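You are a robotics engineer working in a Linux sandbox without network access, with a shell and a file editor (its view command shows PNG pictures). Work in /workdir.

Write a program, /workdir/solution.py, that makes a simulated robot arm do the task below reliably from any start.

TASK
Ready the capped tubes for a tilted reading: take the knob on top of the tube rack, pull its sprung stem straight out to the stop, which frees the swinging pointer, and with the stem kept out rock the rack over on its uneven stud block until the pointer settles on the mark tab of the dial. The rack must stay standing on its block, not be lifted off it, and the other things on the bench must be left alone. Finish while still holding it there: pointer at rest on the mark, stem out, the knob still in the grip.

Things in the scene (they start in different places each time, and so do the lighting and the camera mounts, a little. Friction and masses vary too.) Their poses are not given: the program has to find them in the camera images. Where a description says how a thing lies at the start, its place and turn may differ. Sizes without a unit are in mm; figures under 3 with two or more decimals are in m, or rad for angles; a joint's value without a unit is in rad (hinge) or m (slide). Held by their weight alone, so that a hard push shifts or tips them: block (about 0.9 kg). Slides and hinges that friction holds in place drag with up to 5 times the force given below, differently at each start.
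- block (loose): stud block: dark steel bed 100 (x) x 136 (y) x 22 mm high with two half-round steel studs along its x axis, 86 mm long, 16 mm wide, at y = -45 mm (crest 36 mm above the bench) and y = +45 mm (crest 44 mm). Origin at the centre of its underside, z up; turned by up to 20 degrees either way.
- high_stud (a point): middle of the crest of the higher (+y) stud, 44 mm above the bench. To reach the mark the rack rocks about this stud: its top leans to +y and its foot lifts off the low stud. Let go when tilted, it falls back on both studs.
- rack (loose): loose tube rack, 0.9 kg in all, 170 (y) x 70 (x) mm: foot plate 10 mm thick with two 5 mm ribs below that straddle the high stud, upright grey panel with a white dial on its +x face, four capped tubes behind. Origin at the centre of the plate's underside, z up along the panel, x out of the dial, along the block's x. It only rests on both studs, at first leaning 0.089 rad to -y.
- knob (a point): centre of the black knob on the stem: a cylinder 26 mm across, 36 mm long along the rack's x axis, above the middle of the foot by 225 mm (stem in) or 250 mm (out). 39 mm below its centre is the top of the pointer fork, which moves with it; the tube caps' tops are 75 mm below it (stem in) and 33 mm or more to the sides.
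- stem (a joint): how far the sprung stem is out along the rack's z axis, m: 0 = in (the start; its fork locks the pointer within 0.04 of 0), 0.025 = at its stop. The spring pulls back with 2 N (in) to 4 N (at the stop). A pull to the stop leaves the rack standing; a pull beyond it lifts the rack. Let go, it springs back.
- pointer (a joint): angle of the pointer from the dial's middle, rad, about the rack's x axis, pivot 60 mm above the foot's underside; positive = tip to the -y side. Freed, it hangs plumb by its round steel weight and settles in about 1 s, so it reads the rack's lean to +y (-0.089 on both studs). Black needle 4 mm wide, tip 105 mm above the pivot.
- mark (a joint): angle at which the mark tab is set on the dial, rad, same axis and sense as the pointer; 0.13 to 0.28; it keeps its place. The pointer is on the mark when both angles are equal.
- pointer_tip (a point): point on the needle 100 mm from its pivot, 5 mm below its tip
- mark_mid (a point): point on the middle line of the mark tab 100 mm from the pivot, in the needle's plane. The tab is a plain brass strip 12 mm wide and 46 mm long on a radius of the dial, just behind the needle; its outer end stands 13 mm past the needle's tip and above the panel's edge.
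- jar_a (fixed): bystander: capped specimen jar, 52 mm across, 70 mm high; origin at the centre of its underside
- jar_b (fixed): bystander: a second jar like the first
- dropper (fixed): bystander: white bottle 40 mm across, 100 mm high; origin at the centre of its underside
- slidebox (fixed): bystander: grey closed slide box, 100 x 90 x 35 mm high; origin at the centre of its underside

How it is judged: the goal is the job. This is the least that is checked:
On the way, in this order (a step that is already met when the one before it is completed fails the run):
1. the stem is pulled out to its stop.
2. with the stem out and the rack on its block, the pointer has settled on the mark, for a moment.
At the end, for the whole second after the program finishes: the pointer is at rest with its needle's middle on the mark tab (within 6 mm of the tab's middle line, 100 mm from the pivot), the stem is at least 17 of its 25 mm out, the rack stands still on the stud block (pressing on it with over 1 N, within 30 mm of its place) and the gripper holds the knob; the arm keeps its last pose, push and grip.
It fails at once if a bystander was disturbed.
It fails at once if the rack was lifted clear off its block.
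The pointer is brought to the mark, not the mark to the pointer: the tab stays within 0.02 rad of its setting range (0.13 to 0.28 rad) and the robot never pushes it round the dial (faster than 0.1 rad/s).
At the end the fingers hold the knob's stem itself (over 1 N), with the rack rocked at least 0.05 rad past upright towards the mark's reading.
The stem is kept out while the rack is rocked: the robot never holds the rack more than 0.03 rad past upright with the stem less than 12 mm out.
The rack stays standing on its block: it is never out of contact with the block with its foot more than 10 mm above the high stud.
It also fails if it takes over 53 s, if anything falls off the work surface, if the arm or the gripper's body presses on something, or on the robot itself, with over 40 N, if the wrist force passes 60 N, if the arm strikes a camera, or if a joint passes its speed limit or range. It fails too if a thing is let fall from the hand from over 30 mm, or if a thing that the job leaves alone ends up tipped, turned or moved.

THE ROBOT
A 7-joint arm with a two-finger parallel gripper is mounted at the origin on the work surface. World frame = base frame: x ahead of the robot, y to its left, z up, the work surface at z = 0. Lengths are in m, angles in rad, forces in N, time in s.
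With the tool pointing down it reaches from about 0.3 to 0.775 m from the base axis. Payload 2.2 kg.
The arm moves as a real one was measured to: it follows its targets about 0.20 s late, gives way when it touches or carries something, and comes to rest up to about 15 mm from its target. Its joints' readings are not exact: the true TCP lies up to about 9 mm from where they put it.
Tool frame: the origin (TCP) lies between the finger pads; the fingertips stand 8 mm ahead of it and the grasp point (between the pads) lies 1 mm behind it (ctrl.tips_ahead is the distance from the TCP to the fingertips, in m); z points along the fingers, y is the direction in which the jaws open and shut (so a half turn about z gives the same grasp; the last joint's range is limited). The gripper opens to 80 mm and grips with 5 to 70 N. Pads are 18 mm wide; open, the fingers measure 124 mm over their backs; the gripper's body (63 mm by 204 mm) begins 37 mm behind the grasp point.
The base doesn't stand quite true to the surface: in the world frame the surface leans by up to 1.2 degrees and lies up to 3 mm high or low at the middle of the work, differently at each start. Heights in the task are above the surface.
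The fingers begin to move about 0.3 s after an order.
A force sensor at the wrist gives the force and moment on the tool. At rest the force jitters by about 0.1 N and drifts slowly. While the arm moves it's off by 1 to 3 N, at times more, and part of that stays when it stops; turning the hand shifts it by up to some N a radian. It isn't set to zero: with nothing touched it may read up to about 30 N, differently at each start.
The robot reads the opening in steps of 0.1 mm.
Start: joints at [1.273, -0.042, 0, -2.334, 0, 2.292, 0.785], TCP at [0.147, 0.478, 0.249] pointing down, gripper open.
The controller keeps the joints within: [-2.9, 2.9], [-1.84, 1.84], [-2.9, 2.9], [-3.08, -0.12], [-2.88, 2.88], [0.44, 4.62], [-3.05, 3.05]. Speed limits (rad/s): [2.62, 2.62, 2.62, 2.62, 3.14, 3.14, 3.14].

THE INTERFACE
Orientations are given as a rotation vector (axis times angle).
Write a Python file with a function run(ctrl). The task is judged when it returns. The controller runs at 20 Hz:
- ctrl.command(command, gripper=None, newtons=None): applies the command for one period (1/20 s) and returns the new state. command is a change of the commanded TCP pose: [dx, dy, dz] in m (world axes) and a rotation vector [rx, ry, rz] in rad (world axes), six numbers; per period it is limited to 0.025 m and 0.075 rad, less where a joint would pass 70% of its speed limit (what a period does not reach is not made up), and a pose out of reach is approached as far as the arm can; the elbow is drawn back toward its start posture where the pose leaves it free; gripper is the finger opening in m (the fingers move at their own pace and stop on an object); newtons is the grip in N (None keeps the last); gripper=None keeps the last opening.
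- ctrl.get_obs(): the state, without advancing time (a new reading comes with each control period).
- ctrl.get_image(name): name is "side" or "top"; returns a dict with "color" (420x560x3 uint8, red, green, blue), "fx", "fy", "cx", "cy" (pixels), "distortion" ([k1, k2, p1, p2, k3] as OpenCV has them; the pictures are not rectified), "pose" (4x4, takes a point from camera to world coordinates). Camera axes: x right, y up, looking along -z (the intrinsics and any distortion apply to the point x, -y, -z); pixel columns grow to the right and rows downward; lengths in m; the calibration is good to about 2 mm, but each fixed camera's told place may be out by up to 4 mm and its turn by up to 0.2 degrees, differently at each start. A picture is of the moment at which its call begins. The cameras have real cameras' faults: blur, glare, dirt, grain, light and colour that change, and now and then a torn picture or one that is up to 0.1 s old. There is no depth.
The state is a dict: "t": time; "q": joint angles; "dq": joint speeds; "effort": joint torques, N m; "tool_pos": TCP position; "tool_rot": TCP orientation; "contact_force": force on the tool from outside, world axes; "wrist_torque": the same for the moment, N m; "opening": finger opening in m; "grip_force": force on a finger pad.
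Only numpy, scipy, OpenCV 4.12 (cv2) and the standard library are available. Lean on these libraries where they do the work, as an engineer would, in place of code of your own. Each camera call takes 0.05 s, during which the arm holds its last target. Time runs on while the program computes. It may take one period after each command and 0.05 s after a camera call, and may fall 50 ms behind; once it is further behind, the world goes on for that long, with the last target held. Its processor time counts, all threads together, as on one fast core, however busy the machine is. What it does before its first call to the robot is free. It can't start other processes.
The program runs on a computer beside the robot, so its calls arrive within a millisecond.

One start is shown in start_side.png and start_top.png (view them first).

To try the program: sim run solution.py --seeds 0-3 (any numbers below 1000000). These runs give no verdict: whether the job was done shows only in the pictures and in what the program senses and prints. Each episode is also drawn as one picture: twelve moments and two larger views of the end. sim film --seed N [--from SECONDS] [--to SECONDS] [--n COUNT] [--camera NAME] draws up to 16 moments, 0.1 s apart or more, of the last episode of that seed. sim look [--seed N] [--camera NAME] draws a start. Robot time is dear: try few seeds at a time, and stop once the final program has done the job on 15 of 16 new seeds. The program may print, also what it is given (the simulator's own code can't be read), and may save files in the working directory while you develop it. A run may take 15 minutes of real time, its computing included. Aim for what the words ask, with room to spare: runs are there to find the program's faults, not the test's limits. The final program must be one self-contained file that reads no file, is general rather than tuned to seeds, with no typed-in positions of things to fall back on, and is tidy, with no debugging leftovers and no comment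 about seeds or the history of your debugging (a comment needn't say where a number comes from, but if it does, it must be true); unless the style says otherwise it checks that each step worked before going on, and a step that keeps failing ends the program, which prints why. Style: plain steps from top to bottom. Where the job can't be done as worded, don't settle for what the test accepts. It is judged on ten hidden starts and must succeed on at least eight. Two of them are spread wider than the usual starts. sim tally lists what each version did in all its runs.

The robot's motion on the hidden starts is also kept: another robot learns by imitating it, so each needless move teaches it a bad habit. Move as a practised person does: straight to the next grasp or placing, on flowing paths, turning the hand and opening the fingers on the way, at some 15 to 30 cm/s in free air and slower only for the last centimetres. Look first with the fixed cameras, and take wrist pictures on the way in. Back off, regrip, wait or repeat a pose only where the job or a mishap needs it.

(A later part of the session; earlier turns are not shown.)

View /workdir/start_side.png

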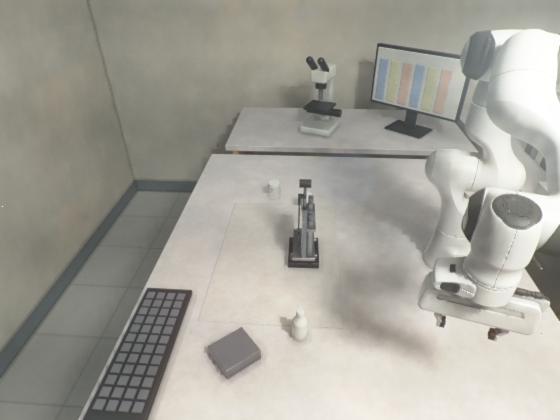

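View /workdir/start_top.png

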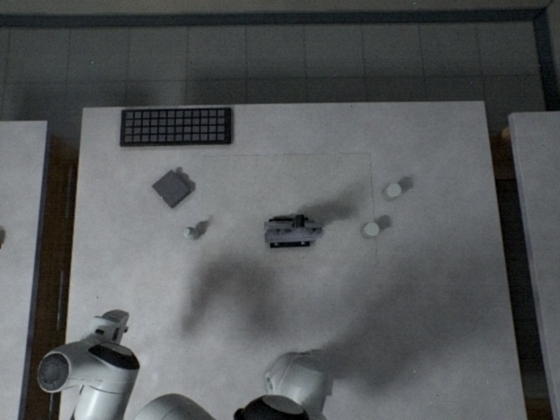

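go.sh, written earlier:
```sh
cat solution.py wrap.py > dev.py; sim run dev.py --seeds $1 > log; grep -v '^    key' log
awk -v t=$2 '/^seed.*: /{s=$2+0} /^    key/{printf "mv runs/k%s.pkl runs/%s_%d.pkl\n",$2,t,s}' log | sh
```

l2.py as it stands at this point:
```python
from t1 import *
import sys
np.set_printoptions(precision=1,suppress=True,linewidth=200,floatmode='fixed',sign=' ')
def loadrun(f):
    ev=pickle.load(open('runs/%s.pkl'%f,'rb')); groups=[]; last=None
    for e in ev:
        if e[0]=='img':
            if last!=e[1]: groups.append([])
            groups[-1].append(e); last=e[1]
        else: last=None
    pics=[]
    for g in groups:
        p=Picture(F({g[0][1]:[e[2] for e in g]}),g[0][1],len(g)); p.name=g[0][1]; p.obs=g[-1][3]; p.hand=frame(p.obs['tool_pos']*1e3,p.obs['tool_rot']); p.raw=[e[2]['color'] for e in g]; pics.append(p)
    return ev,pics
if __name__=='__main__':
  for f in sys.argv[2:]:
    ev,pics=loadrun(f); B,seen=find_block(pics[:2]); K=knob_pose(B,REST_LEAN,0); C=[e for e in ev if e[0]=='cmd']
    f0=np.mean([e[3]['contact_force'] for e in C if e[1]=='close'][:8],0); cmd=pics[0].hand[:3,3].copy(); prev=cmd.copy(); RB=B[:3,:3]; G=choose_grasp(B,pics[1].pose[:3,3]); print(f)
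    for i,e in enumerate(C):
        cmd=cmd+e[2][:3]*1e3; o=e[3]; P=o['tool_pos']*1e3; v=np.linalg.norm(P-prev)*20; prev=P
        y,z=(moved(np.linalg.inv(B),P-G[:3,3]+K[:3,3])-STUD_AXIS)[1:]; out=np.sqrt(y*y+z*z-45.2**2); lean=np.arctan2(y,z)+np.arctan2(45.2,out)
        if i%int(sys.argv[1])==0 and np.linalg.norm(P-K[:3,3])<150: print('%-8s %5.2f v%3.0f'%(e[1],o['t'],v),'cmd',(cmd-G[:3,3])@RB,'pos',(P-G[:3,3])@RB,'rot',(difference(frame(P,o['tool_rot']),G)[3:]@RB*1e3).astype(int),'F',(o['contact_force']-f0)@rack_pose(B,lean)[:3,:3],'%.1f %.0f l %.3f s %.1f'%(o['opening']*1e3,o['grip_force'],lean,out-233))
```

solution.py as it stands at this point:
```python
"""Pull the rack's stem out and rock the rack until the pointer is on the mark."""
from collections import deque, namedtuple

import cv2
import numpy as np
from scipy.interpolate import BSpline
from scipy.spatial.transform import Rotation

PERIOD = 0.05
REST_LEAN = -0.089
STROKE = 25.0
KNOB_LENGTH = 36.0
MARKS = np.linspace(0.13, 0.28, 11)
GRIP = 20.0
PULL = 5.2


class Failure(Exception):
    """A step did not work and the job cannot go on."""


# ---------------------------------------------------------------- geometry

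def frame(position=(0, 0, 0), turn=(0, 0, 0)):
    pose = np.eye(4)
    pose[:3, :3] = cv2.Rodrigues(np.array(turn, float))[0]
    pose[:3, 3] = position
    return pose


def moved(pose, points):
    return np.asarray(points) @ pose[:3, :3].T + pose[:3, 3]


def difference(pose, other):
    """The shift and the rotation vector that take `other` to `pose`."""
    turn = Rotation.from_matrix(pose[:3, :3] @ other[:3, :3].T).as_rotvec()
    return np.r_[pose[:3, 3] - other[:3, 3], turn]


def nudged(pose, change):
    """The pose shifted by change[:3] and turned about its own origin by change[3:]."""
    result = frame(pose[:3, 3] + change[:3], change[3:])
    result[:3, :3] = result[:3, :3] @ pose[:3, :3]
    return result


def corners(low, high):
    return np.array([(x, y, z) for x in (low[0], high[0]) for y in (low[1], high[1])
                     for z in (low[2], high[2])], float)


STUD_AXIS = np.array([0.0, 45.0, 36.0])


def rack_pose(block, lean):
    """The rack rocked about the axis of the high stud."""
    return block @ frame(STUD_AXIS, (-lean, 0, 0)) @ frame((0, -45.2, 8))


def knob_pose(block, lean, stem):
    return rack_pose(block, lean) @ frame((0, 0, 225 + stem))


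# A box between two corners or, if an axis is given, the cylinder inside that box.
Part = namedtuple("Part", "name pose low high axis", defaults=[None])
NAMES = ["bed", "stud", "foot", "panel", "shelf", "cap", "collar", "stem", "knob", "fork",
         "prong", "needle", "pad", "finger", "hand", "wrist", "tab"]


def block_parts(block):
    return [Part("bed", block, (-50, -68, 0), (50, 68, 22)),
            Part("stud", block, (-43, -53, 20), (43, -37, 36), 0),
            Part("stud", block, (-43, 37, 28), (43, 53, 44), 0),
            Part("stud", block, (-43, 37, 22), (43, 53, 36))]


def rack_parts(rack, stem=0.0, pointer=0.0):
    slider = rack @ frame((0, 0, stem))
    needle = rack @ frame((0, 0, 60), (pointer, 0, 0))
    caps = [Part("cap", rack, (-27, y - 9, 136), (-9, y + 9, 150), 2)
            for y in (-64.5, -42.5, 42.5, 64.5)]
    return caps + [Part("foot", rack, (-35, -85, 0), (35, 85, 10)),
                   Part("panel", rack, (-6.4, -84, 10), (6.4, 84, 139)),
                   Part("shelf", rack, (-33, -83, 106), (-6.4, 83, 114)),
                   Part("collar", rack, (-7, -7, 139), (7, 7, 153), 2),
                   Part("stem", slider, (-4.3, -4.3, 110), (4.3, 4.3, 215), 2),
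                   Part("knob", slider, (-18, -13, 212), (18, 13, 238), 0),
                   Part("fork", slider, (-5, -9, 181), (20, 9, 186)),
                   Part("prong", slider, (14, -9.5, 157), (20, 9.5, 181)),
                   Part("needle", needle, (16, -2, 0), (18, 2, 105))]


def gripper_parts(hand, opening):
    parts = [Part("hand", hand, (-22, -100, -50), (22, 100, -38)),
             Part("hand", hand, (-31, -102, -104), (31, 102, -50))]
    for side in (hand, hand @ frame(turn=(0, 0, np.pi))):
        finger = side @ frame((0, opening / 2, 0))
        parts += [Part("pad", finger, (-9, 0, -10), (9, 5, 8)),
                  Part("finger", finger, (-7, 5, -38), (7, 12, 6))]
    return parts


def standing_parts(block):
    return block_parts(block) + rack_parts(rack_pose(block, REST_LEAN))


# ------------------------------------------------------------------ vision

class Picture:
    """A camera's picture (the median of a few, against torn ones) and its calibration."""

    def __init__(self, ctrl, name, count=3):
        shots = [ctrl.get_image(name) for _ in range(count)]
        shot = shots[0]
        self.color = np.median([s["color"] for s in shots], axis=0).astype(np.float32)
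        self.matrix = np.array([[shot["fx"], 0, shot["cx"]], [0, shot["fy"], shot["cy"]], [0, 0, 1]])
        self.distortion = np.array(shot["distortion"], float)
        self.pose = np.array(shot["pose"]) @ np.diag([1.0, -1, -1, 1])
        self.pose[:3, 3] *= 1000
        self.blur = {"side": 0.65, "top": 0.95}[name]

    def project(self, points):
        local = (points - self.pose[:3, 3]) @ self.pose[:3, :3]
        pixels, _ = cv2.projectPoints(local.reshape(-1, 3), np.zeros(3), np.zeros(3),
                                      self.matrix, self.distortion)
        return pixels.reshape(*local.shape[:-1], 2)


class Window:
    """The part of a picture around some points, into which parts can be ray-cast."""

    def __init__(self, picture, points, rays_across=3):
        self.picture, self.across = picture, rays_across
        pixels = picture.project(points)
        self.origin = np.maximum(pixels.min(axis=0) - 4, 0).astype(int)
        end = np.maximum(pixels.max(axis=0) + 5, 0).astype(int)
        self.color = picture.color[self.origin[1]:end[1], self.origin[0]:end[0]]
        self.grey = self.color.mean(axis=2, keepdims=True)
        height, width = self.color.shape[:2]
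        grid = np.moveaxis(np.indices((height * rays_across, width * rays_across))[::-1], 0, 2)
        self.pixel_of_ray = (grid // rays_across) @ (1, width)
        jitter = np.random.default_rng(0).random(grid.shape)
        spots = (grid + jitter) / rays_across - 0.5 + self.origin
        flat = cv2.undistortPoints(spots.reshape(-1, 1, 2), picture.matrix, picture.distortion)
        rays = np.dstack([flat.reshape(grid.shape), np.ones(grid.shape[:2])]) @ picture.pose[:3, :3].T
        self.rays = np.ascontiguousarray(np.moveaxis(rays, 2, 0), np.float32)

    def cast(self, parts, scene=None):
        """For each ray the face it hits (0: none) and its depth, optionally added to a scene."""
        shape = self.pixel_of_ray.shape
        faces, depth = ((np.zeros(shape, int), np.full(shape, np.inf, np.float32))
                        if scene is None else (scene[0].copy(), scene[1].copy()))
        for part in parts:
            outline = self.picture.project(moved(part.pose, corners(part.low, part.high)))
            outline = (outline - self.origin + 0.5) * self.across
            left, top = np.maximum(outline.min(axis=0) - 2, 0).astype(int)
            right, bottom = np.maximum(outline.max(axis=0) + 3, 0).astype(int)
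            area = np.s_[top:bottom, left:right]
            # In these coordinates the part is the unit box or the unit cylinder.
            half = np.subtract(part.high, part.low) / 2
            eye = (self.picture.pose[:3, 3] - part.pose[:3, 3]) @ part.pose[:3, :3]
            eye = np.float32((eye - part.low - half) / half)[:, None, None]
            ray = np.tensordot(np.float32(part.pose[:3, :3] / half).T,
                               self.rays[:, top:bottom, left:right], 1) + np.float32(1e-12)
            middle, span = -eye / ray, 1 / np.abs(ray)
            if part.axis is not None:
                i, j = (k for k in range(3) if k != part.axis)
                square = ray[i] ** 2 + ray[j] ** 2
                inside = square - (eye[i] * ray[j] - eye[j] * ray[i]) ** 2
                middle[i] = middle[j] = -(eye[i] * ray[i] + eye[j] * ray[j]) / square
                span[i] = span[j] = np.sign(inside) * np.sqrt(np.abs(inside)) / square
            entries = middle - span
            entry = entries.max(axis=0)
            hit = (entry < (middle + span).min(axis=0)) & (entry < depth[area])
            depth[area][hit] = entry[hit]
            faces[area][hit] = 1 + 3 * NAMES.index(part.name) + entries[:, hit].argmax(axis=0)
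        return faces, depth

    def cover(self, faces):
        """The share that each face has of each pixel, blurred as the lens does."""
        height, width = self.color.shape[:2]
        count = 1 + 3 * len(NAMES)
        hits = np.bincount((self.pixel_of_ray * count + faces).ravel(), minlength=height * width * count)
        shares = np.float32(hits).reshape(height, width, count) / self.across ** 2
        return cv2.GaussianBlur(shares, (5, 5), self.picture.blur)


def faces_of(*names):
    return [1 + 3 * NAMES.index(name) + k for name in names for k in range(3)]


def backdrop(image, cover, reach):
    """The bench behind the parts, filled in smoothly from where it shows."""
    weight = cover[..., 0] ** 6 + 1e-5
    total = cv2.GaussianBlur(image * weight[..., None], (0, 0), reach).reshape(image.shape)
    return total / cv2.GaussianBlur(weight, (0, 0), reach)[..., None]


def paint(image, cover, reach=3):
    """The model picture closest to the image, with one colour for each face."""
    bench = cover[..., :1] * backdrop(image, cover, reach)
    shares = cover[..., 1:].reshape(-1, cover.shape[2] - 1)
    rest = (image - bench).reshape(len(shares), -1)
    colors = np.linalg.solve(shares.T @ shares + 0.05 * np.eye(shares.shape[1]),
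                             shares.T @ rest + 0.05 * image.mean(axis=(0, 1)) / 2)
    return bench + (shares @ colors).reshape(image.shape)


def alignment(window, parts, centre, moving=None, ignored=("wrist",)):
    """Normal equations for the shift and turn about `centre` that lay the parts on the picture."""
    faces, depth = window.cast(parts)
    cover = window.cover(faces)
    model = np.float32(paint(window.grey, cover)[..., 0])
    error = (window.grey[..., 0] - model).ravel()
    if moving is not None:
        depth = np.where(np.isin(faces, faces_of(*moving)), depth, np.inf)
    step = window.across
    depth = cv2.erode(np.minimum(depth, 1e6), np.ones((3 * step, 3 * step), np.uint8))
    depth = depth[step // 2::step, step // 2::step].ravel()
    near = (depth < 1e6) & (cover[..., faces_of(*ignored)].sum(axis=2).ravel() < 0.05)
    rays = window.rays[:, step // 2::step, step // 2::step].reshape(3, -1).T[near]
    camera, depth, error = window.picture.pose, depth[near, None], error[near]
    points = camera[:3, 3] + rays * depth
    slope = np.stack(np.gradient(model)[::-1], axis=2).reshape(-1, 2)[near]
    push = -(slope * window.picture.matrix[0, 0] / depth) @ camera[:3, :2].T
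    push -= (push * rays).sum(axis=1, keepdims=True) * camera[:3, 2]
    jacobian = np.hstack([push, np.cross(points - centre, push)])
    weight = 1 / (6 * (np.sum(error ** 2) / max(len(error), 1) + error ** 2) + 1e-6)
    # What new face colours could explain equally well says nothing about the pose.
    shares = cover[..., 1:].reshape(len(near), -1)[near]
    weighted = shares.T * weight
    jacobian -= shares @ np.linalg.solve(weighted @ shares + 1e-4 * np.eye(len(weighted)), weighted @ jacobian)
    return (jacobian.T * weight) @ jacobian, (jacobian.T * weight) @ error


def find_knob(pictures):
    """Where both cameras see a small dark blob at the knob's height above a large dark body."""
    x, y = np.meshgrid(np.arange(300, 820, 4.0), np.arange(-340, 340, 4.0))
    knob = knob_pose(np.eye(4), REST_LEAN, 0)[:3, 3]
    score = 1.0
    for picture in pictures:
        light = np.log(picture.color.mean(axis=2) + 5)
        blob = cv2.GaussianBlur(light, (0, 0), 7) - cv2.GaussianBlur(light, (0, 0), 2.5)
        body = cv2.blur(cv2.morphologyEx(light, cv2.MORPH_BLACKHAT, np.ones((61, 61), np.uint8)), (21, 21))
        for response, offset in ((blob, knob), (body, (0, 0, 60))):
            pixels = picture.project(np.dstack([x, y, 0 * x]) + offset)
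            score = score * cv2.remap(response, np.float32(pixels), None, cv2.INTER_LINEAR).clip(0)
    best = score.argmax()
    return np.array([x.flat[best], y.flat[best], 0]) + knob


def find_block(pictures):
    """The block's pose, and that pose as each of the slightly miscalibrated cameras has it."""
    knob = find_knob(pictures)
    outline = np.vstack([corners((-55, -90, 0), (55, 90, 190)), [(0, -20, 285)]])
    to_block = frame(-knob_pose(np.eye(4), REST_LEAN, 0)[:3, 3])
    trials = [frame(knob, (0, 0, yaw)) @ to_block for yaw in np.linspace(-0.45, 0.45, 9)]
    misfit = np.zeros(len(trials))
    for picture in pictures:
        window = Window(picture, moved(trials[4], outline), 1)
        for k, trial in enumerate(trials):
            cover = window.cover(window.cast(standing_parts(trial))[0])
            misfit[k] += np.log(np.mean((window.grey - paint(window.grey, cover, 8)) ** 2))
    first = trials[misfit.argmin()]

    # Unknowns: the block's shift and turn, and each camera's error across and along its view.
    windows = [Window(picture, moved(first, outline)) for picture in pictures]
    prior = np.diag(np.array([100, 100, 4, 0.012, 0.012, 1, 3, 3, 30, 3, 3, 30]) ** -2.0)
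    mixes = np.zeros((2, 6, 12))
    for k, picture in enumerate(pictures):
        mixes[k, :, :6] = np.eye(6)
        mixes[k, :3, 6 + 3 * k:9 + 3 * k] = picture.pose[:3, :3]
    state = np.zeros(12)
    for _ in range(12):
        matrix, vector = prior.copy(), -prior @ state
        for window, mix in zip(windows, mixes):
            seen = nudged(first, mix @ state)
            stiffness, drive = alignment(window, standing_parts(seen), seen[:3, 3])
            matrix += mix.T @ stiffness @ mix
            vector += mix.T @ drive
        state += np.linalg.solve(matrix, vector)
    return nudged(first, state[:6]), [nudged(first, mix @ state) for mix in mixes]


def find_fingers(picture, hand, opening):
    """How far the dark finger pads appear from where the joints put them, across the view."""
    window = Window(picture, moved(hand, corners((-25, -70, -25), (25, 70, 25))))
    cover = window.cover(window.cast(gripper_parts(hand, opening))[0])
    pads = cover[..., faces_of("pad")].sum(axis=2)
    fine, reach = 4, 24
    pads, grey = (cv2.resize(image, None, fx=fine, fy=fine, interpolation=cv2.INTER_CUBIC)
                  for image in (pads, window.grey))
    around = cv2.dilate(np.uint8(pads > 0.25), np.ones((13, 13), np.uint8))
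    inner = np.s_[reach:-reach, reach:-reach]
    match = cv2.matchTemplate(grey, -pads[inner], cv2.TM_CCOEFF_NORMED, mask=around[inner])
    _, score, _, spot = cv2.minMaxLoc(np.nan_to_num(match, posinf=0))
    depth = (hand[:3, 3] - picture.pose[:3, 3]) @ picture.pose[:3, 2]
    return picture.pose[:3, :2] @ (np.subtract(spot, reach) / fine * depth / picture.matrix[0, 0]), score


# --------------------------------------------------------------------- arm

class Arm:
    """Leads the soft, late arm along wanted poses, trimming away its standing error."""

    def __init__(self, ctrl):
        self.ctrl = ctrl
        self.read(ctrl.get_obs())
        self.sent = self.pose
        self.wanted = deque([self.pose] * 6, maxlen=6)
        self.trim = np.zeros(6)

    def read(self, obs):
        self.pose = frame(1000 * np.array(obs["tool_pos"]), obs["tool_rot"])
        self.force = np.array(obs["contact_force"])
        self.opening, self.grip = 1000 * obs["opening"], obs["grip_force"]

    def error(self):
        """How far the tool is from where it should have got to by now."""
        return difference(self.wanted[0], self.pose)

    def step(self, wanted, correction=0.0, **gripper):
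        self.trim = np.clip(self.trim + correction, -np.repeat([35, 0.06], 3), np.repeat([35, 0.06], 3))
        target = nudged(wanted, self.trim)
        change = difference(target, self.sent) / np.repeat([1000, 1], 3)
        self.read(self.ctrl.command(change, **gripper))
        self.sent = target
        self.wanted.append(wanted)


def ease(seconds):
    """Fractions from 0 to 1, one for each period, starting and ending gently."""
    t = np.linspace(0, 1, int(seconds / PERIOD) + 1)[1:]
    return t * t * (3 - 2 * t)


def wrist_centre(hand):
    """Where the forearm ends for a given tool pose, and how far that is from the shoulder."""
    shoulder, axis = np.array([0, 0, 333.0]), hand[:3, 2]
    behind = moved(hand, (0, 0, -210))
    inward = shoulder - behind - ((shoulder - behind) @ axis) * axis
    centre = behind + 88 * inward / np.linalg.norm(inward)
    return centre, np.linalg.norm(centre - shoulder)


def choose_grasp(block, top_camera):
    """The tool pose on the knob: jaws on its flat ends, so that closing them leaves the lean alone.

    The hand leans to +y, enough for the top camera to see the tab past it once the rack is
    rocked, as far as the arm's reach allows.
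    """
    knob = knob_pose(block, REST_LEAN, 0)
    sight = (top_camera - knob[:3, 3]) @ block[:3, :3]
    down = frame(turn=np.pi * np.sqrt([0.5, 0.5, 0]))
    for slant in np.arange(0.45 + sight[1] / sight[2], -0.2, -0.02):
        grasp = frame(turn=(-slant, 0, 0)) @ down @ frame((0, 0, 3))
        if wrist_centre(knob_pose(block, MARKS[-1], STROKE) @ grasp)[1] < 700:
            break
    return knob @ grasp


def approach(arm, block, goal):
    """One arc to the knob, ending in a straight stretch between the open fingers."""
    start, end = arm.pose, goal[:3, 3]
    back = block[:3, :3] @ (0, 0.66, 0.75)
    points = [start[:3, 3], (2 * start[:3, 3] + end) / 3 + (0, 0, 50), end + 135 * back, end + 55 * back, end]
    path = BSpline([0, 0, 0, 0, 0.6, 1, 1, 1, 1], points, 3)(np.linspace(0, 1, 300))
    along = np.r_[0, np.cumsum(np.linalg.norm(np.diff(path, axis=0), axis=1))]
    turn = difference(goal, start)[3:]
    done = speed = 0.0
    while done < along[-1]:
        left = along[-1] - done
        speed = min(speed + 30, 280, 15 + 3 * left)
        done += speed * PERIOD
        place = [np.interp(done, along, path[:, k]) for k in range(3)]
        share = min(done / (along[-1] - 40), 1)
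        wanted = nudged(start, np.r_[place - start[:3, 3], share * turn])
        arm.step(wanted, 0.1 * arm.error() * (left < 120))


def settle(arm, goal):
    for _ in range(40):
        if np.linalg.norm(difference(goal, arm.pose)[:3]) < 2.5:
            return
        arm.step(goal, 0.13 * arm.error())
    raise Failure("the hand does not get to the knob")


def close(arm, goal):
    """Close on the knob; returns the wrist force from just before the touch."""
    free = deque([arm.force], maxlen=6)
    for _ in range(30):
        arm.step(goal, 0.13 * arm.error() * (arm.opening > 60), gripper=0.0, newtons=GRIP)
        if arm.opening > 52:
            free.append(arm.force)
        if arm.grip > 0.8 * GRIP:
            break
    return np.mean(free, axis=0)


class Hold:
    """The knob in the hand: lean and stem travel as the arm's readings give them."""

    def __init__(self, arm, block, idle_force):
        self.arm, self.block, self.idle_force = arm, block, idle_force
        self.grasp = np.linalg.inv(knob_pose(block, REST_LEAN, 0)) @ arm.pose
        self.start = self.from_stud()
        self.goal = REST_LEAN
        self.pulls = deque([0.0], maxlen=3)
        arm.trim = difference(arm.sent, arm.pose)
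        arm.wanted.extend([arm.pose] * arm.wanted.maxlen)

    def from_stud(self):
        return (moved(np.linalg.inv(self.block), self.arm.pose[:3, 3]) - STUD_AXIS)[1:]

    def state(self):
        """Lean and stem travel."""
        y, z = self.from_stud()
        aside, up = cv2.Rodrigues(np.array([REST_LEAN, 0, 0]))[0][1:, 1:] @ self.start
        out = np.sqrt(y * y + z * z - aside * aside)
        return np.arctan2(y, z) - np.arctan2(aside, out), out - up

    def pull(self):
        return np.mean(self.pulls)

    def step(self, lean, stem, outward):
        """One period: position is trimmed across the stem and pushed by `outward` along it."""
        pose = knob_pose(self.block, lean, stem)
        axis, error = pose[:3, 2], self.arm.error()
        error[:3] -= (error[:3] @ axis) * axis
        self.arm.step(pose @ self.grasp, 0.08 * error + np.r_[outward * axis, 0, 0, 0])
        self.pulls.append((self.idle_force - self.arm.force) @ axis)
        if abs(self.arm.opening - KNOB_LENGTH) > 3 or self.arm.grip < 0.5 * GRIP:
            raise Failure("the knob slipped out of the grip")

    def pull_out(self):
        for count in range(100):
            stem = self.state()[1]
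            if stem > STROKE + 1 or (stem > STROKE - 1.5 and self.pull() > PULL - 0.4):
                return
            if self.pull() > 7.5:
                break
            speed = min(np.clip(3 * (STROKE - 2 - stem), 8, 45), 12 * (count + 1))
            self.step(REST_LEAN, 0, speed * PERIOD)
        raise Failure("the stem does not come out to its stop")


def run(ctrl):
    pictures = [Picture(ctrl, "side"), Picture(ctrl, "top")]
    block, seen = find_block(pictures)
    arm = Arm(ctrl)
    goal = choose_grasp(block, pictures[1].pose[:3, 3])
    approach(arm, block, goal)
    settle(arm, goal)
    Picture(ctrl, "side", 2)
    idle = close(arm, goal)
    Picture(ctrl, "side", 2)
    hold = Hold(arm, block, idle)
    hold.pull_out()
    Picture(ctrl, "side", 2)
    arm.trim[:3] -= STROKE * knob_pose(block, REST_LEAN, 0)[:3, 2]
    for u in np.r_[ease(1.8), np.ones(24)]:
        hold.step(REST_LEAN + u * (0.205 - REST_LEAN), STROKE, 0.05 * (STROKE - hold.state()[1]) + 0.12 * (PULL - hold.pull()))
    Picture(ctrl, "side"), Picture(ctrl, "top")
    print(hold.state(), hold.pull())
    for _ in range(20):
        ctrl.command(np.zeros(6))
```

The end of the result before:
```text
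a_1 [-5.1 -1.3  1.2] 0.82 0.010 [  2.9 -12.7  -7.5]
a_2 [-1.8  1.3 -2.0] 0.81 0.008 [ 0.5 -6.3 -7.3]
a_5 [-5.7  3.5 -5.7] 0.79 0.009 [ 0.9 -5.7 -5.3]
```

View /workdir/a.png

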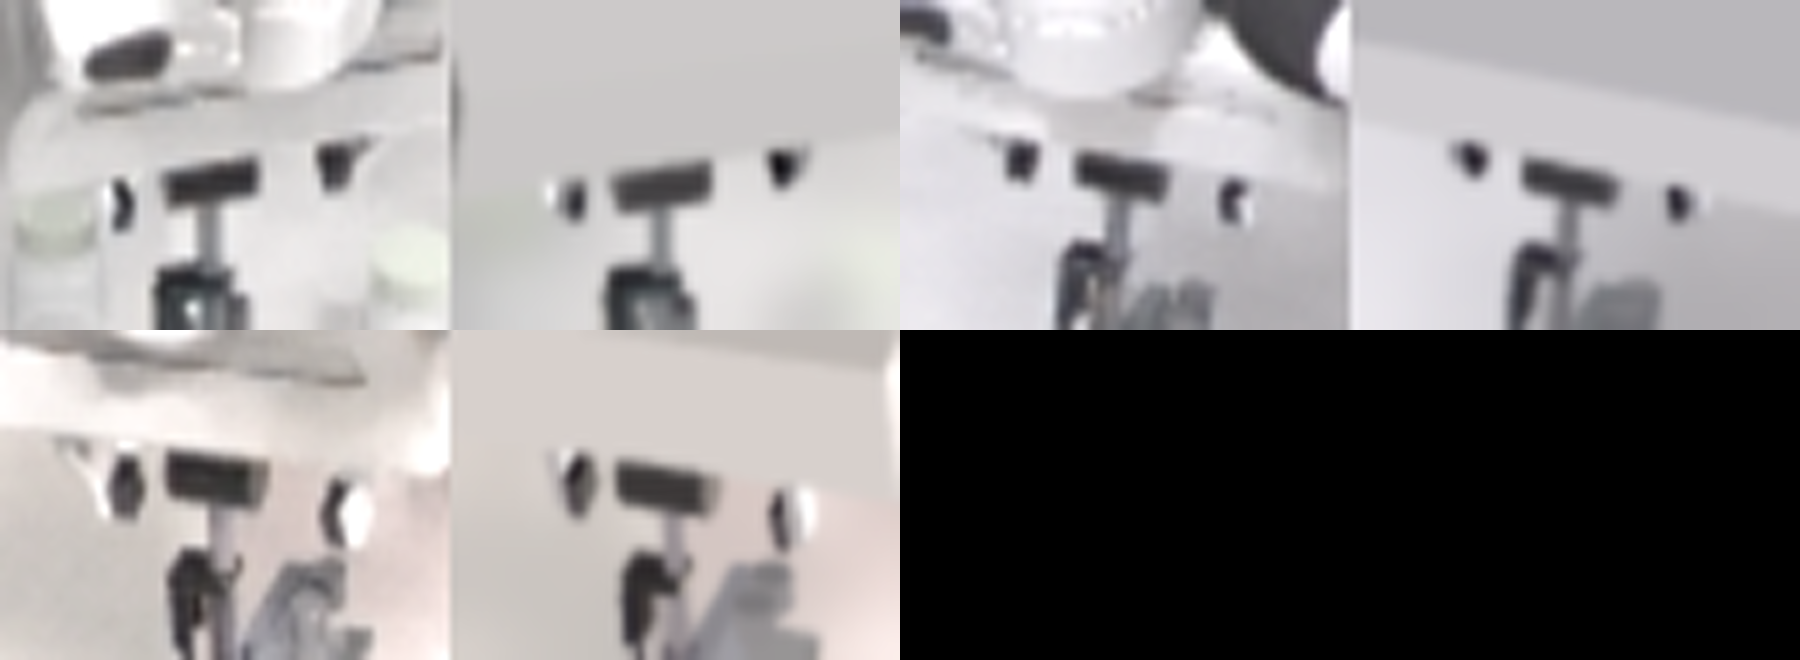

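```bash
cd /workdir; python3 - <<'E'
import re
s=open('solution.py').read()
a=s.index('class Picture:'); b=s.index('    def project(')
s=s[:a]+'''class Camera:
    """A fixed camera: its calibration and its latest picture."""

    def __init__(self, ctrl, name, blur):
        self.ctrl, self.name, self.blur = ctrl, name, blur
        shot = self.look(3)
        self.matrix = np.array([[shot["fx"], 0, shot["cx"]], [0, shot["fy"], shot["cy"]], [0, 0, 1]])
        self.distortion = np.array(shot["distortion"], float)
        self.pose = np.array(shot["pose"]) @ np.diag([1.0, -1, -1, 1])
        self.pose[:3, 3] *= 1000

    def look(self, count):
        """Take a new picture; the median of several drops a torn one."""
        shots = [self.ctrl.get_image(self.name) for _ in range(count)]
        self.shots = np.array([shot["color"] for shot in shots])
        return shots[0]

    def crop(self, start=(0, 0), end=(None, None)):
        return np.median(self.shots[:, start[1]:end[1], start[0]:end[0]], axis=0).astype(np.float32)

'''+s[b:]
s=s.replace("picture.color[self.origin[1]:end[1], self.origin[0]:end[0]]","picture.crop(self.origin, end)").replace("picture.color.mean","picture.crop().mean")
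s=s.replace("camera, depth, error = window.picture.pose,","view, depth, error = window.picture.pose,").replace("camera[:3","view[:3")
s=re.sub(r'\bpictures\b','cameras',s)
s=re.sub(r'(?<!the )(?<!a )(?<!model )(?<!latest )(?<!new )\bpicture\b','camera',s)
s=s.replace('''    return nudged(first, state[:6]), [nudged(first, mix @ state) for mix in mixes]''','''    for camera, mix in zip(cameras, mixes):
        camera.pose[:3, 3] -= mix[:3, 6:] @ state[6:]
    return nudged(first, state[:6])''').replace('''"""The block's pose, and that pose as each of the slightly miscalibrated cameras has it."""''','''"""The block's pose. The cameras' places are corrected so that both agree with it."""''')
s=s.replace('''np.clip(self.trim + correction, -np.repeat([35, 0.06], 3), np.repeat([35, 0.06], 3))''','np.clip(self.trim + correction, -TRIM_LIMIT, TRIM_LIMIT)')
s=s.replace('''PULL = 5.2
''','''PULL = 5.2
TRIM_LIMIT = np.repeat([25, 0.06], 3)
DEAD_BAND = np.repeat([0.7, 0.005], 3)
''')
s=s.replace('''down @ frame((0, 0, 3))''','down @ frame((0, 0, 1))')
a=s.index('def settle(')
s=s[:a]+'''def aim(arm, camera, goal):
    """The goal, corrected for where the camera sees the fingers."""
    for _ in range(3):
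        camera.look(1)
        offset, score = find_fingers(camera, arm.pose, arm.opening)
        if score > 0.55:
            print("finger offset", offset.round(1), round(score, 2))
            return nudged(goal, np.r_[-offset, 0, 0, 0])
    print("The fingers cannot be made out; going by the joint readings.")
    return goal


def close(arm, goal):
    """Close while settling on the knob; returns the wrist force from just before the touch."""
    for _ in range(60):
        if np.linalg.norm(difference(goal, arm.pose)[:3]) < 6:
            break
        arm.step(goal, 0.13 * arm.error())
    else:
        raise Failure("the hand does not get to the knob")
    free = deque([arm.force], maxlen=5)
    for _ in range(40):
        arm.step(goal, 0.13 * arm.error() * (arm.opening > 60), gripper=0.0, newtons=GRIP)
        if arm.opening > 48:
            free.append(arm.force)
        if arm.grip > 0.8 * GRIP:
            break
    return np.mean(free, axis=0)


class Hold:
    """The knob in the hand: lean and stem travel as the arm's readings give them."""

    def __init__(self, arm, block, idle_force):
        self.arm, self.idle_force = arm, idle_force
        # The block is placed where the joint readings have it, from the knob in the hand.
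        knob = knob_pose(block, REST_LEAN, 0)
        self.block = frame(arm.pose[:3, 3] - knob[:3, 3]) @ block
        self.grasp = np.linalg.inv(knob_pose(self.block, REST_LEAN, 0)) @ arm.pose
        self.lean, self.stem, self.pull = REST_LEAN, 0.0, 0.0
        self.aimed_lean, self.aimed_stem = REST_LEAN, 0.0
        arm.restart()

    def step(self):
        """One period. The soft arm is aimed past the stem's stop, so no trim acts along the stem."""
        arm = self.arm
        axis, error = rack_pose(self.block, self.lean)[:3, 2], arm.error()
        error[:3] -= (error[:3] @ axis) * axis
        error -= np.clip(error, -DEAD_BAND, DEAD_BAND)
        arm.step(knob_pose(self.block, self.aimed_lean, self.aimed_stem) @ self.grasp, 0.1 * error)
        _, y, z = moved(np.linalg.inv(self.block), arm.pose[:3, 3]) - STUD_AXIS
        _, aside, up = knob_pose(np.eye(4), 0, 0)[:3, 3] - STUD_AXIS
        self.stem = np.sqrt(y * y + z * z - aside * aside) - up
        self.lean = np.arctan2(y, z) - np.arctan2(aside, up + self.stem)
        self.pull += 0.4 * ((self.idle_force - arm.force) @ axis - self.pull)
        if abs(arm.opening - KNOB_LENGTH) > 3 or arm.grip < 0.5 * GRIP:
            raise Failure("the knob is not in the grip")

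    def pull_out(self):
        for count in range(80):
            if self.stem > STROKE + 0.5 or (self.stem > STROKE - 1.5 and self.pull > PULL - 0.5):
                return
            if self.pull > 7.5:
                break
            self.aimed_stem += PERIOD * min(np.clip(4 * (STROKE - 6 - self.stem), 9, 55), 15 * (count + 1))
            self.step()
        raise Failure("the stem does not come out to its stop")

    def rock(self, lean, rest):
        """Rock to a lean and rest there, keeping a light pull on the stop."""
        start = self.aimed_lean
        for share in np.r_[ease(0.5 + 4.5 * abs(lean - start)), np.ones(int(rest / PERIOD))]:
            self.aimed_lean = start + share * (lean - start)
            self.aimed_stem += 0.06 * (STROKE - self.stem) + 0.12 * (PULL - self.pull)
            self.step()


def run(ctrl):
    side, top = Camera(ctrl, "side", 0.65), Camera(ctrl, "top", 0.95)
    block = find_block([side, top])
    arm = Arm(ctrl)
    goal = choose_grasp(block, top.pose[:3, 3])
    approach(arm, block, goal)
    idle = close(arm, aim(arm, side, goal))
    side.look(1)
    hold = Hold(arm, block, idle)
    hold.pull_out()
    print(hold.lean, hold.stem, hold.pull)
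    side.look(3)
    hold.rock(0.205, 0.8)
    side.look(3), top.look(3)
    print(hold.lean, hold.stem, hold.pull)
'''
s=s.replace('''        self.sent = self.pose
        self.wanted = deque([self.pose] * 6, maxlen=6)
        self.trim = np.zeros(6)
''','''        self.sent = self.pose
        self.restart()

    def restart(self):
        """Take the present pose as the wanted one, without changing the target."""
        self.wanted = deque([self.pose] * 6, maxlen=6)
        self.trim = difference(self.sent, self.pose)
''')
open('solution.py','w').write(s)
s=open('l2.py').read()
s=s.replace("p=Picture(F({g[0][1]:[e[2] for e in g]}),g[0][1],len(g));","p=Camera(F({g[0][1]:[e[2] for e in g]*3}),g[0][1],{'side':.65,'top':.95}[g[0][1]]); p.color=p.crop();").replace("    return ev,pics","    B=find_block(pics[:2])\n    for p in pics: p.pose=pics[p.name=='top'].pose\n    return ev,pics,B").replace("ev,pics=loadrun(f); B,seen=find_block(pics[:2]);","ev,pics,B=loadrun(f);")
s=s.replace("; print(f)","; print(f); G[:3,3]=[e for e in C if e[1]=='close'][-1][3]['tool_pos']*1e3")
open('l2.py','w').write(s)
E
sh go.sh 1-3,5 b; python3 l2.py 4 b_1 b_3 b_5
```

```text
seed 1: ran (10.57 s, 0.22 s of it while the program computed)
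  peaks (forces smoothed over 0.04 s; joint_speed as a share of its limit): {'wrist_N': 8.25, 'joint_speed': 0.22}
  printed:
    finger offset [-7.4 -1.5  1.2] 0.71
    -0.09857460602398882 25.58160167925547 4.52112166065478
    0.20138564236197753 23.14220749057472 6.067378347729759
seed 2: ran (10.67 s, 0.22 s of it while the program computed)
  peaks (forces smoothed over 0.04 s; joint_speed as a share of its limit): {'wrist_N': 7.25, 'joint_speed': 0.19}
  printed:
    finger offset [-2.4 -0.8  0.7] 0.77
    -0.09853461265196697 24.488174409784392 4.770559781352565
    0.2060719463077669 24.5507850525903 5.393968698177238
seed 3: ran (11.16 s, 0.21 s of it while the program computed)
  peaks (forces smoothed over 0.04 s; joint_speed as a share of its limit): {'wrist_N': 7.27, 'joint_speed': 0.19}
  printed:
    finger offset [-4.  -2.8  3.5] 0.64
    -0.09658638365166017 25.6997054902086 4.381076225870721
    0.20247452677879715 24.008371803610544 6.522486669013013
seed 5: ran (10.77 s, 0.23 s of it while the program computed)
  peaks (forces smoothed over 0.04 s; joint_speed as a share of its limit): {'wrist_N': 7.98, 'joint_speed': 0.29}
  printed:
    finger offset [-4.9  2.3 -4. ] 0.78
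    -0.09559730602607133 24.506089421088575 4.729925474830318
    0.20498057177741266 25.272824315348203 4.939901499570672
seed 1 drawn, picture: /workdir/pics/film_29_1.png
seed 2 drawn, picture: /workdir/pics/film_29_2.png
seed 3 drawn, picture: /workdir/pics/film_29_3.png
seed 5 drawn, picture: /workdir/pics/film_29_5.png
4 run
b_1
approach  2.77 v267 cmd [-7.1 52.8 49.0] pos [-27.4  96.7  68.5] rot [  80  -30 -102] F [-0.9 -0.7  2.2] 80.5 0 l 0.256 s 61.8
approach  2.97 v213 cmd [-3.2 32.0 27.7] pos [-15.1  54.2  50.8] rot [ 38 -16 -52] F [-1.1 -0.9  0.6] 80.5 0 l 0.121 s 42.4
approach  3.17 v128 cmd [-1.4 20.0 15.9] pos [-7.6 33.2 28.9] rot [ 13   0 -27] F [ 0.1 -0.4  0.2] 80.5 0 l 0.049 s 22.0
approach  3.37 v 71 cmd [-1.5 10.9  9.4] pos [-3.8 21.8 15.6] rot [  3   7 -16] F [-0.6 -0.1 -0.4] 80.5 0 l 0.005 s 10.4
approach  3.57 v 47 cmd [-2.6  4.4  5.3] pos [-2.4 12.7  9.9] rot [-1  6 -7] F [-0.3 -0.2 -0.6] 80.5 0 l -0.033 s 6.6
close     3.82 v 21 cmd [ 3.3  0.8  2.5] pos [-2.7  5.5  6.0] rot [-2  2 -1] F [ 0.3 -0.2  0.1] 80.5 0 l -0.064 s 4.4
close     4.02 v 17 cmd [ 2.1 -1.0  1.0] pos [-1.0  3.9  2.9] rot [-1  0  2] F [-0.2  0.1  0.1] 80.5 0 l -0.071 s 1.8
close     4.22 v 12 cmd [ 3.3 -2.6  0.3] pos [-0.7  2.1  1.2] rot [-2  0  2] F [-0.0 -0.4  0.4] 80.5 0 l -0.080 s 0.6
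close     4.42 v  7 cmd [ 4.4 -3.2  0.3] pos [-0.5  0.5  0.4] rot [-2  0  2] F [-0.0 -0.2  0.5] 69.7 0 l -0.087 s 0.2
close     4.62 v  2 cmd [ 5.0 -3.2  0.4] pos [-0.3 -0.0 -0.0] rot [-3  0  3] F [-0.1 -0.3  0.3] 49.8 0 l -0.089 s -0.0
pull_out  4.87 v  5 cmd [ 5.0 -3.2  1.1] pos [ 0.2 -0.1 -0.0] rot [-5 -1  4] F [ 0.8 -0.0  0.4] 35.9 20 l -0.089 s -0.0
pull_out  5.07 v  1 cmd [ 5.0 -4.1 10.3] pos [ 0.3 -0.1  0.1] rot [-6 -1  5] F [ 0.5 -0.3 -2.0] 35.9 20 l -0.089 s 0.1
pull_out  5.27 v 14 cmd [ 5.0 -5.0 21.3] pos [ 1.1 -0.6  1.4] rot [-7  0 11] F [-0.8  0.5 -2.9] 35.9 20 l -0.091 s 1.5
pull_out  5.47 v 43 cmd [ 4.4 -5.7 32.2] pos [ 3.2 -3.5  6.6] rot [-12   0  18] F [-0.9 -0.2 -3.1] 35.9 20 l -0.101 s 7.5
pull_out  5.67 v 47 cmd [ 3.1 -5.3 38.7] pos [ 3.8 -4.6 15.7] rot [-15   0  16] F [-0.7 -0.9 -3.7] 35.9 20 l -0.102 s 16.7
pull_out  5.87 v 21 cmd [ 1.9 -4.5 40.5] pos [ 3.1 -5.1 22.1] rot [-14  -1  14] F [ 0.3 -1.1 -3.9] 35.9 20 l -0.101 s 23.1
pull_out  6.07 v  6 cmd [ 0.9 -3.7 42.2] pos [ 2.6 -5.0 24.0] rot [-13  -2  11] F [ 0.3 -1.3 -4.0] 35.9 20 l -0.100 s 24.8
rock      6.42 v 17 cmd [ 0.1 -2.9 43.7] pos [ 2.0 -4.2 25.5] rot [-11  -3   8] F [ 0.3 -1.2 -5.1] 35.9 20 l -0.096 s 26.1
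rock      6.62 v  7 cmd [-0.5  1.6 44.4] pos [ 2.1 -3.6 25.6] rot [-12  -2   8] F [ 0.6 -1.5 -5.4] 35.9 20 l -0.094 s 26.0
rock      6.82 v 33 cmd [-1.1 10.1 46.0] pos [  2.1   0.9  26.4] rot [-16   3  15] F [ 0.6 -1.9 -6.7] 35.9 20 l -0.076 s 25.6
rock      7.02 v 59 cmd [-1.5 20.9 47.7] pos [  1.8  10.9  27.8] rot [-26   9  15] F [ 0.2 -2.3 -6.0] 35.9 20 l -0.038 s 24.7
rock      7.22 v 58 cmd [-2.1 32.3 49.4] pos [  2.0  22.6  29.8] rot [-62  11  11] F [ 0.4 -1.5 -6.6] 35.9 20 l 0.008 s 24.5
rock      7.42 v 57 cmd [-2.7 43.8 50.2] pos [  2.1  33.9  31.2] rot [-111   11    7] F [-0.1 -1.3 -6.4] 35.9 20 l 0.052 s 24.3
rock      7.62 v 55 cmd [-3.2 54.7 50.6] pos [  1.6  45.1  32.0] rot [-160    8    5] F [-0.5 -0.4 -6.9] 35.9 20 l 0.095 s 23.9
rock      7.82 v 53 cmd [-3.5 63.9 50.3] pos [  0.4  55.8  32.3] rot [-205    4    3] F [-0.3  0.3 -5.3] 35.9 20 l 0.136 s 23.6
rock      8.02 v 43 cmd [-3.6 69.9 49.9] pos [-1.3 65.3 32.2] rot [-241    0    3] F [ 0.5  1.0 -6.6] 35.9 20 l 0.173 s 23.4
rock      8.22 v 22 cmd [-3.0 71.2 49.2] pos [-3.2 71.1 32.1] rot [-267    0    3] F [ 0.7  1.4 -8.3] 35.9 20 l 0.195 s 23.2
rock      8.42 v  2 cmd [-1.9 71.0 48.3] pos [-3.7 72.2 32.0] rot [-276    0    3] F [ 0.3  0.8 -6.8] 35.9 20 l 0.199 s 23.2
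rock      8.62 v  1 cmd [-0.8 71.4 47.8] pos [-3.6 71.8 32.0] rot [-282    0    4] F [ 0.2  1.0 -6.5] 35.9 20 l 0.198 s 23.2
rock      8.82 v  3 cmd [  0.2  71.9  47.5] pos [-3.6 72.1 32.0] rot [-288    0    5] F [ 0.1  0.5 -5.9] 35.9 20 l 0.199 s 23.2
after     9.27 v 10 cmd [  1.0  72.2  47.4] pos [-3.6 73.2 31.9] rot [-293   -1    6] F [ 0.3  0.7 -5.7] 35.9 20 l 0.203 s 23.1
b_3
approach  3.36 v272 cmd [-9.4 57.3 55.2] pos [-42.0 104.6  72.4] rot [ 94 -21 -62] F [-0.2 -1.7 -1.1] 80.5 0 l 0.279 s 66.6
approach  3.56 v242 cmd [-1.7 30.7 32.5] pos [-21.5  60.9  56.0] rot [ 48 -14 -35] F [-0.5 -0.0  1.1] 80.5 0 l 0.143 s 47.5
approach  3.76 v155 cmd [  1.8  16.9  19.9] pos [-12.1  34.5  30.7] rot [ 16   1 -20] F [ 0.4 -0.1 -0.4] 80.5 0 l 0.054 s 23.7
approach  3.96 v 78 cmd [  3.9   7.0  14.1] pos [-6.9 20.9 16.1] rot [  4   8 -12] F [ 0.3 -0.3  0.0] 80.5 0 l 0.001 s 11.1
approach  4.16 v 47 cmd [ 4.3 -0.0 10.6] pos [-3.7 11.2 11.3] rot [-1  6 -6] F [ 0.9 -0.1 -0.4] 80.5 0 l -0.039 s 8.3
close     4.41 v 24 cmd [ 7.8 -0.9  5.1] pos [-3.0  3.3  8.2] rot [-2  3 -2] F [-0.3 -0.3  0.0] 80.5 0 l -0.073 s 7.2
close     4.61 v 23 cmd [ 6.6 -3.2  3.7] pos [-0.6  3.6  4.7] rot [-1  2  2] F [ 0.4  0.2  0.1] 80.5 0 l -0.072 s 3.6
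close     4.81 v 16 cmd [ 6.5 -4.6  1.9] pos [-0.1  2.3  1.8] rot [-1  4  4] F [-0.0  0.4 -0.4] 80.5 0 l -0.078 s 1.2
close     5.01 v 10 cmd [ 6.4 -5.0  1.2] pos [-0.4  0.1  0.6] rot [ 0  3  4] F [-0.0 -0.1 -0.2] 74.4 0 l -0.088 s 0.6
close     5.21 v  2 cmd [ 6.4 -4.6  1.0] pos [-0.5 -0.4  0.1] rot [ 0  3  4] F [-0.0 -0.1 -0.4] 54.8 0 l -0.091 s 0.3
close     5.41 v  7 cmd [ 6.4 -4.6  1.0] pos [ 0.0  0.0  0.0] rot [ 0  3  7] F [ 1.8 -0.2 -2.1] 35.9 20 l -0.089 s -0.0
pull_out  5.66 v  1 cmd [ 6.4 -5.3  8.3] pos [ 0.5 -0.1 -0.1] rot [ 1  3  8] F [-0.0  0.3 -0.2] 35.9 20 l -0.089 s -0.0
pull_out  5.86 v  4 cmd [ 6.4 -6.3 19.2] pos [ 0.8 -0.4  0.1] rot [ 2  1  7] F [-0.7  0.1 -3.0] 35.9 20 l -0.091 s 0.2
pull_out  6.06 v 35 cmd [ 6.1 -7.1 30.2] pos [ 2.6 -2.3  3.7] rot [ 0  1  9] F [-1.3 -0.3 -3.0] 35.9 20 l -0.097 s 4.2
pull_out  6.26 v 51 cmd [ 5.0 -7.2 39.2] pos [ 4.1 -4.2 12.7] rot [-4  0 11] F [-0.7  0.8 -3.9] 35.9 20 l -0.101 s 13.6
pull_out  6.46 v 33 cmd [ 3.6 -6.5 41.8] pos [ 3.8 -4.6 21.0] rot [-6  0 12] F [-0.2 -0.9 -4.2] 35.9 20 l -0.100 s 21.8
pull_out  6.66 v  9 cmd [ 2.5 -5.9 43.6] pos [ 3.4 -4.4 24.2] rot [-6 -2 11] F [-0.2 -0.1 -4.7] 35.9 20 l -0.098 s 24.9
rock      7.01 v 12 cmd [ 1.4 -5.2 45.1] pos [ 3.1 -3.9 25.5] rot [-5 -2 11] F [-0.0 -0.9 -5.8] 35.9 20 l -0.095 s 26.1
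rock      7.21 v  7 cmd [ 0.5 -0.8 46.0] pos [ 3.1 -3.3 25.7] rot [-5 -2 11] F [ 0.5 -1.2 -5.7] 35.9 20 l -0.093 s 26.0
rock      7.41 v 31 cmd [-0.5  7.6 47.4] pos [  2.9   1.1  26.1] rot [-8  6 16] F [-0.0 -1.3 -6.6] 35.9 20 l -0.076 s 25.3
rock      7.61 v 46 cmd [-1.5 18.7 49.1] pos [  3.7   9.1  27.8] rot [-33  12  19] F [-0.3 -1.0 -6.3] 35.9 20 l -0.044 s 25.1
rock      7.81 v 55 cmd [-2.7 31.3 50.5] pos [  3.9  19.1  29.5] rot [-73  13  16] F [-0.4 -2.4 -5.7] 35.9 20 l -0.006 s 24.8
rock      8.01 v 69 cmd [-3.8 44.2 51.6] pos [  2.9  31.8  31.1] rot [-118   11   12] F [ 0.3 -0.7 -6.0] 35.9 20 l 0.044 s 24.5
rock      8.21 v 63 cmd [-4.6 55.7 52.2] pos [  1.9  45.1  32.3] rot [-166    9   10] F [-0.7 -0.8 -7.1] 35.9 20 l 0.095 s 24.3
rock      8.41 v 53 cmd [-4.9 64.9 52.0] pos [  0.8  56.4  32.9] rot [-208    7    8] F [ 0.5 -1.1 -6.8] 35.9 20 l 0.138 s 24.1
rock      8.61 v 40 cmd [-4.9 70.7 51.4] pos [-1.0 65.2 33.0] rot [-243    7    8] F [ 0.9  0.1 -7.5] 35.9 20 l 0.172 s 24.1
rock      8.81 v 20 cmd [-4.5 72.1 50.7] pos [-2.5 70.7 32.9] rot [-265    7    7] F [ 0.3 -0.0 -7.3] 35.9 20 l 0.193 s 24.1
rock      9.01 v  1 cmd [-3.7 72.2 49.9] pos [-3.0 71.9 32.9] rot [-273    7    8] F [ 0.6  0.4 -7.6] 35.9 20 l 0.198 s 24.1
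rock      9.21 v  2 cmd [-2.8 72.6 49.1] pos [-3.1 71.8 32.9] rot [-276    6    8] F [ 0.2  0.6 -7.2] 35.9 20 l 0.197 s 24.1
rock      9.41 v  4 cmd [-1.8 72.9 48.4] pos [-3.2 72.7 32.8] rot [-280    6    9] F [-0.0  0.8 -7.3] 35.9 20 l 0.201 s 24.0
after     9.86 v  8 cmd [-1.1 72.9 48.0] pos [-3.1 73.5 32.8] rot [-285    6   10] F [-0.1  0.7 -6.5] 35.9 20 l 0.204 s 24.0
b_5
approach  2.77 v281 cmd [-40.7  73.9  61.8] pos [-97.4  86.6  69.1] rot [ 43 -23 -40] F [ 1.4 -0.3  0.5] 80.5 0 l 0.222 s 61.4
approach  2.98 v270 cmd [-11.9  48.0  37.5] pos [-48.3  62.4  63.0] rot [ 16 -24 -26] F [ 2.0 -0.8  1.5] 80.5 0 l 0.144 s 54.6
approach  3.17 v211 cmd [-8.2 34.1 17.5] pos [-19.1  36.9  36.8] rot [-10  -2 -15] F [ 1.8 -2.6  1.1] 80.5 0 l 0.062 s 29.5
approach  3.38 v 85 cmd [-5.1 26.3  9.1] pos [-11.8  26.2  13.5] rot [-19  17  -9] F [-0.1  0.4 -0.4] 80.5 0 l 0.023 s 7.6
approach  3.58 v 32 cmd [-3.2 18.4  4.6] pos [-7.0 23.0  8.0] rot [-10  14  -4] F [ 0.2  0.1 -0.2] 80.5 0 l 0.010 s 2.6
approach  3.77 v 47 cmd [-3.1 11.0  0.0] pos [-2.3 17.1  5.3] rot [ 0  7 -2] F [ 0.5  0.1 -0.1] 80.5 0 l -0.015 s 1.1
close     4.03 v 32 cmd [ 0.1  4.7  1.7] pos [ 0.6  9.0 -0.0] rot [ 6  7 -3] F [ 0.6  0.0  0.5] 80.5 0 l -0.050 s -2.4
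close     4.22 v 18 cmd [-1.9  1.5  0.4] pos [ 2.9  5.3 -1.1] rot [12  5 -4] F [ 0.2 -0.1  0.2] 80.5 0 l -0.067 s -2.5
close     4.42 v 13 cmd [-3.2 -0.9  1.2] pos [ 2.3  4.1 -4.1] rot [15  6 -4] F [ 0.5  0.2  0.4] 80.5 0 l -0.072 s -5.2
close     4.62 v 14 cmd [-4.0 -2.6  2.9] pos [ 1.2  2.3 -3.7] rot [ 10   5   0] F [ 0.5  0.5  0.0] 74.4 0 l -0.081 s -4.3
close     4.83 v 14 cmd [-4.2 -3.3  3.8] pos [ 0.3  0.6 -1.4] rot [ 5  3  5] F [-0.5  0.3 -0.6] 54.8 0 l -0.087 s -1.5
close     5.03 v  6 cmd [-4.2 -3.3  3.8] pos [ 0.0  0.0  0.0] rot [ 3  1  9] F [ 1.0  0.9 -2.0] 36.0 20 l -0.089 s 0.0
pull_out  5.28 v  1 cmd [-4.2 -3.9 11.0] pos [ 0.2 -0.1 -0.1] rot [  4   1  12] F [ 0.3  0.4 -1.0] 36.0 20 l -0.089 s -0.0
pull_out  5.47 v 15 cmd [-4.2 -4.9 22.0] pos [ 0.3 -0.1  1.2] rot [  6   0  13] F [-0.3 -0.1 -3.8] 36.0 20 l -0.089 s 1.2
pull_out  5.67 v 45 cmd [-4.2 -5.8 32.8] pos [-0.3 -0.9  8.0] rot [ 8 -2 14] F [-0.3 -0.8 -4.1] 36.0 20 l -0.090 s 8.1
pull_out  5.88 v 47 cmd [-4.2 -6.3 38.6] pos [-1.5 -1.9 17.7] rot [11 -5 13] F [-0.4 -0.4 -3.5] 36.0 20 l -0.090 s 17.9
pull_out  6.08 v 14 cmd [-3.7 -6.4 40.3] pos [-2.2 -2.8 23.1] rot [12 -6 13] F [ 0.4 -0.2 -4.3] 36.0 20 l -0.092 s 23.4
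pull_out  6.28 v  3 cmd [-3.0 -6.5 42.1] pos [-2.5 -3.5 23.5] rot [11 -5 14] F [ 0.1 -0.1 -4.9] 36.0 20 l -0.094 s 23.9
rock      6.62 v 23 cmd [-2.2 -6.1 43.6] pos [-2.5 -4.0 25.1] rot [10 -2 14] F [ 0.3 -0.3 -6.0] 36.0 20 l -0.096 s 25.6
rock      6.83 v  5 cmd [-1.5 -1.6 44.4] pos [-2.8 -4.0 25.1] rot [  8   0  16] F [ 0.4 -1.0 -6.8] 36.0 20 l -0.096 s 25.7
rock      7.03 v 27 cmd [-0.3  7.0 45.4] pos [-5.4 -1.5 26.0] rot [-3  6 25] F [ 0.3 -0.7 -8.5] 36.0 20 l -0.086 s 25.9
rock      7.22 v 42 cmd [  2.1  18.7  46.1] pos [-7.1  4.8 27.7] rot [-29  12  27] F [-0.5 -1.2 -7.2] 36.0 20 l -0.061 s 26.0
rock      7.42 v 65 cmd [  4.6  32.1  46.9] pos [-6.3 15.9 29.9] rot [-68  13  24] F [-0.4 -1.3 -6.4] 36.0 20 l -0.018 s 25.8
rock      7.62 v 75 cmd [  6.5  45.5  47.3] pos [-4.6 30.4 31.4] rot [-112   12   20] F [-0.5 -0.6 -6.3] 36.0 20 l 0.038 s 25.0
rock      7.83 v 63 cmd [  7.9  57.3  47.4] pos [-3.5 43.7 33.1] rot [-159   14   17] F [-0.9 -0.2 -6.3] 36.0 20 l 0.089 s 25.1
rock      8.03 v 52 cmd [  8.8  66.9  47.1] pos [-1.9 54.6 33.9] rot [-204   15   14] F [-0.7  1.1 -4.8] 36.0 20 l 0.131 s 25.3
rock      8.22 v 44 cmd [  9.0  73.2  47.0] pos [-0.3 64.0 34.2] rot [-241   14   13] F [-0.7  0.6 -5.3] 36.0 20 l 0.166 s 25.3
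rock      8.43 v 27 cmd [  9.0  74.8  47.0] pos [  1.2  70.6  34.1] rot [-266   11   12] F [-0.8  0.6 -5.4] 36.0 20 l 0.192 s 25.3
rock      8.62 v  9 cmd [  8.6  75.0  47.3] pos [  2.9  72.8  33.7] rot [-276    8   10] F [-1.2  0.7 -4.5] 36.0 20 l 0.201 s 24.9
rock      8.82 v  3 cmd [  7.6  75.3  47.6] pos [  3.9  72.7  33.7] rot [-280    5    9] F [-1.2  0.4 -4.7] 36.0 20 l 0.200 s 24.9
rock      9.03 v  6 cmd [  6.4  75.6  47.9] pos [  3.6  73.4  34.0] rot [-282    4   10] F [-1.3  0.6 -5.4] 36.0 20 l 0.202 s 25.3
after     9.47 v 10 cmd [  5.5  75.6  48.0] pos [  3.1  74.5  34.0] rot [-286    2   10] F [-1.0  0.5 -5.3] 36.0 20 l 0.207 s 25.3
```

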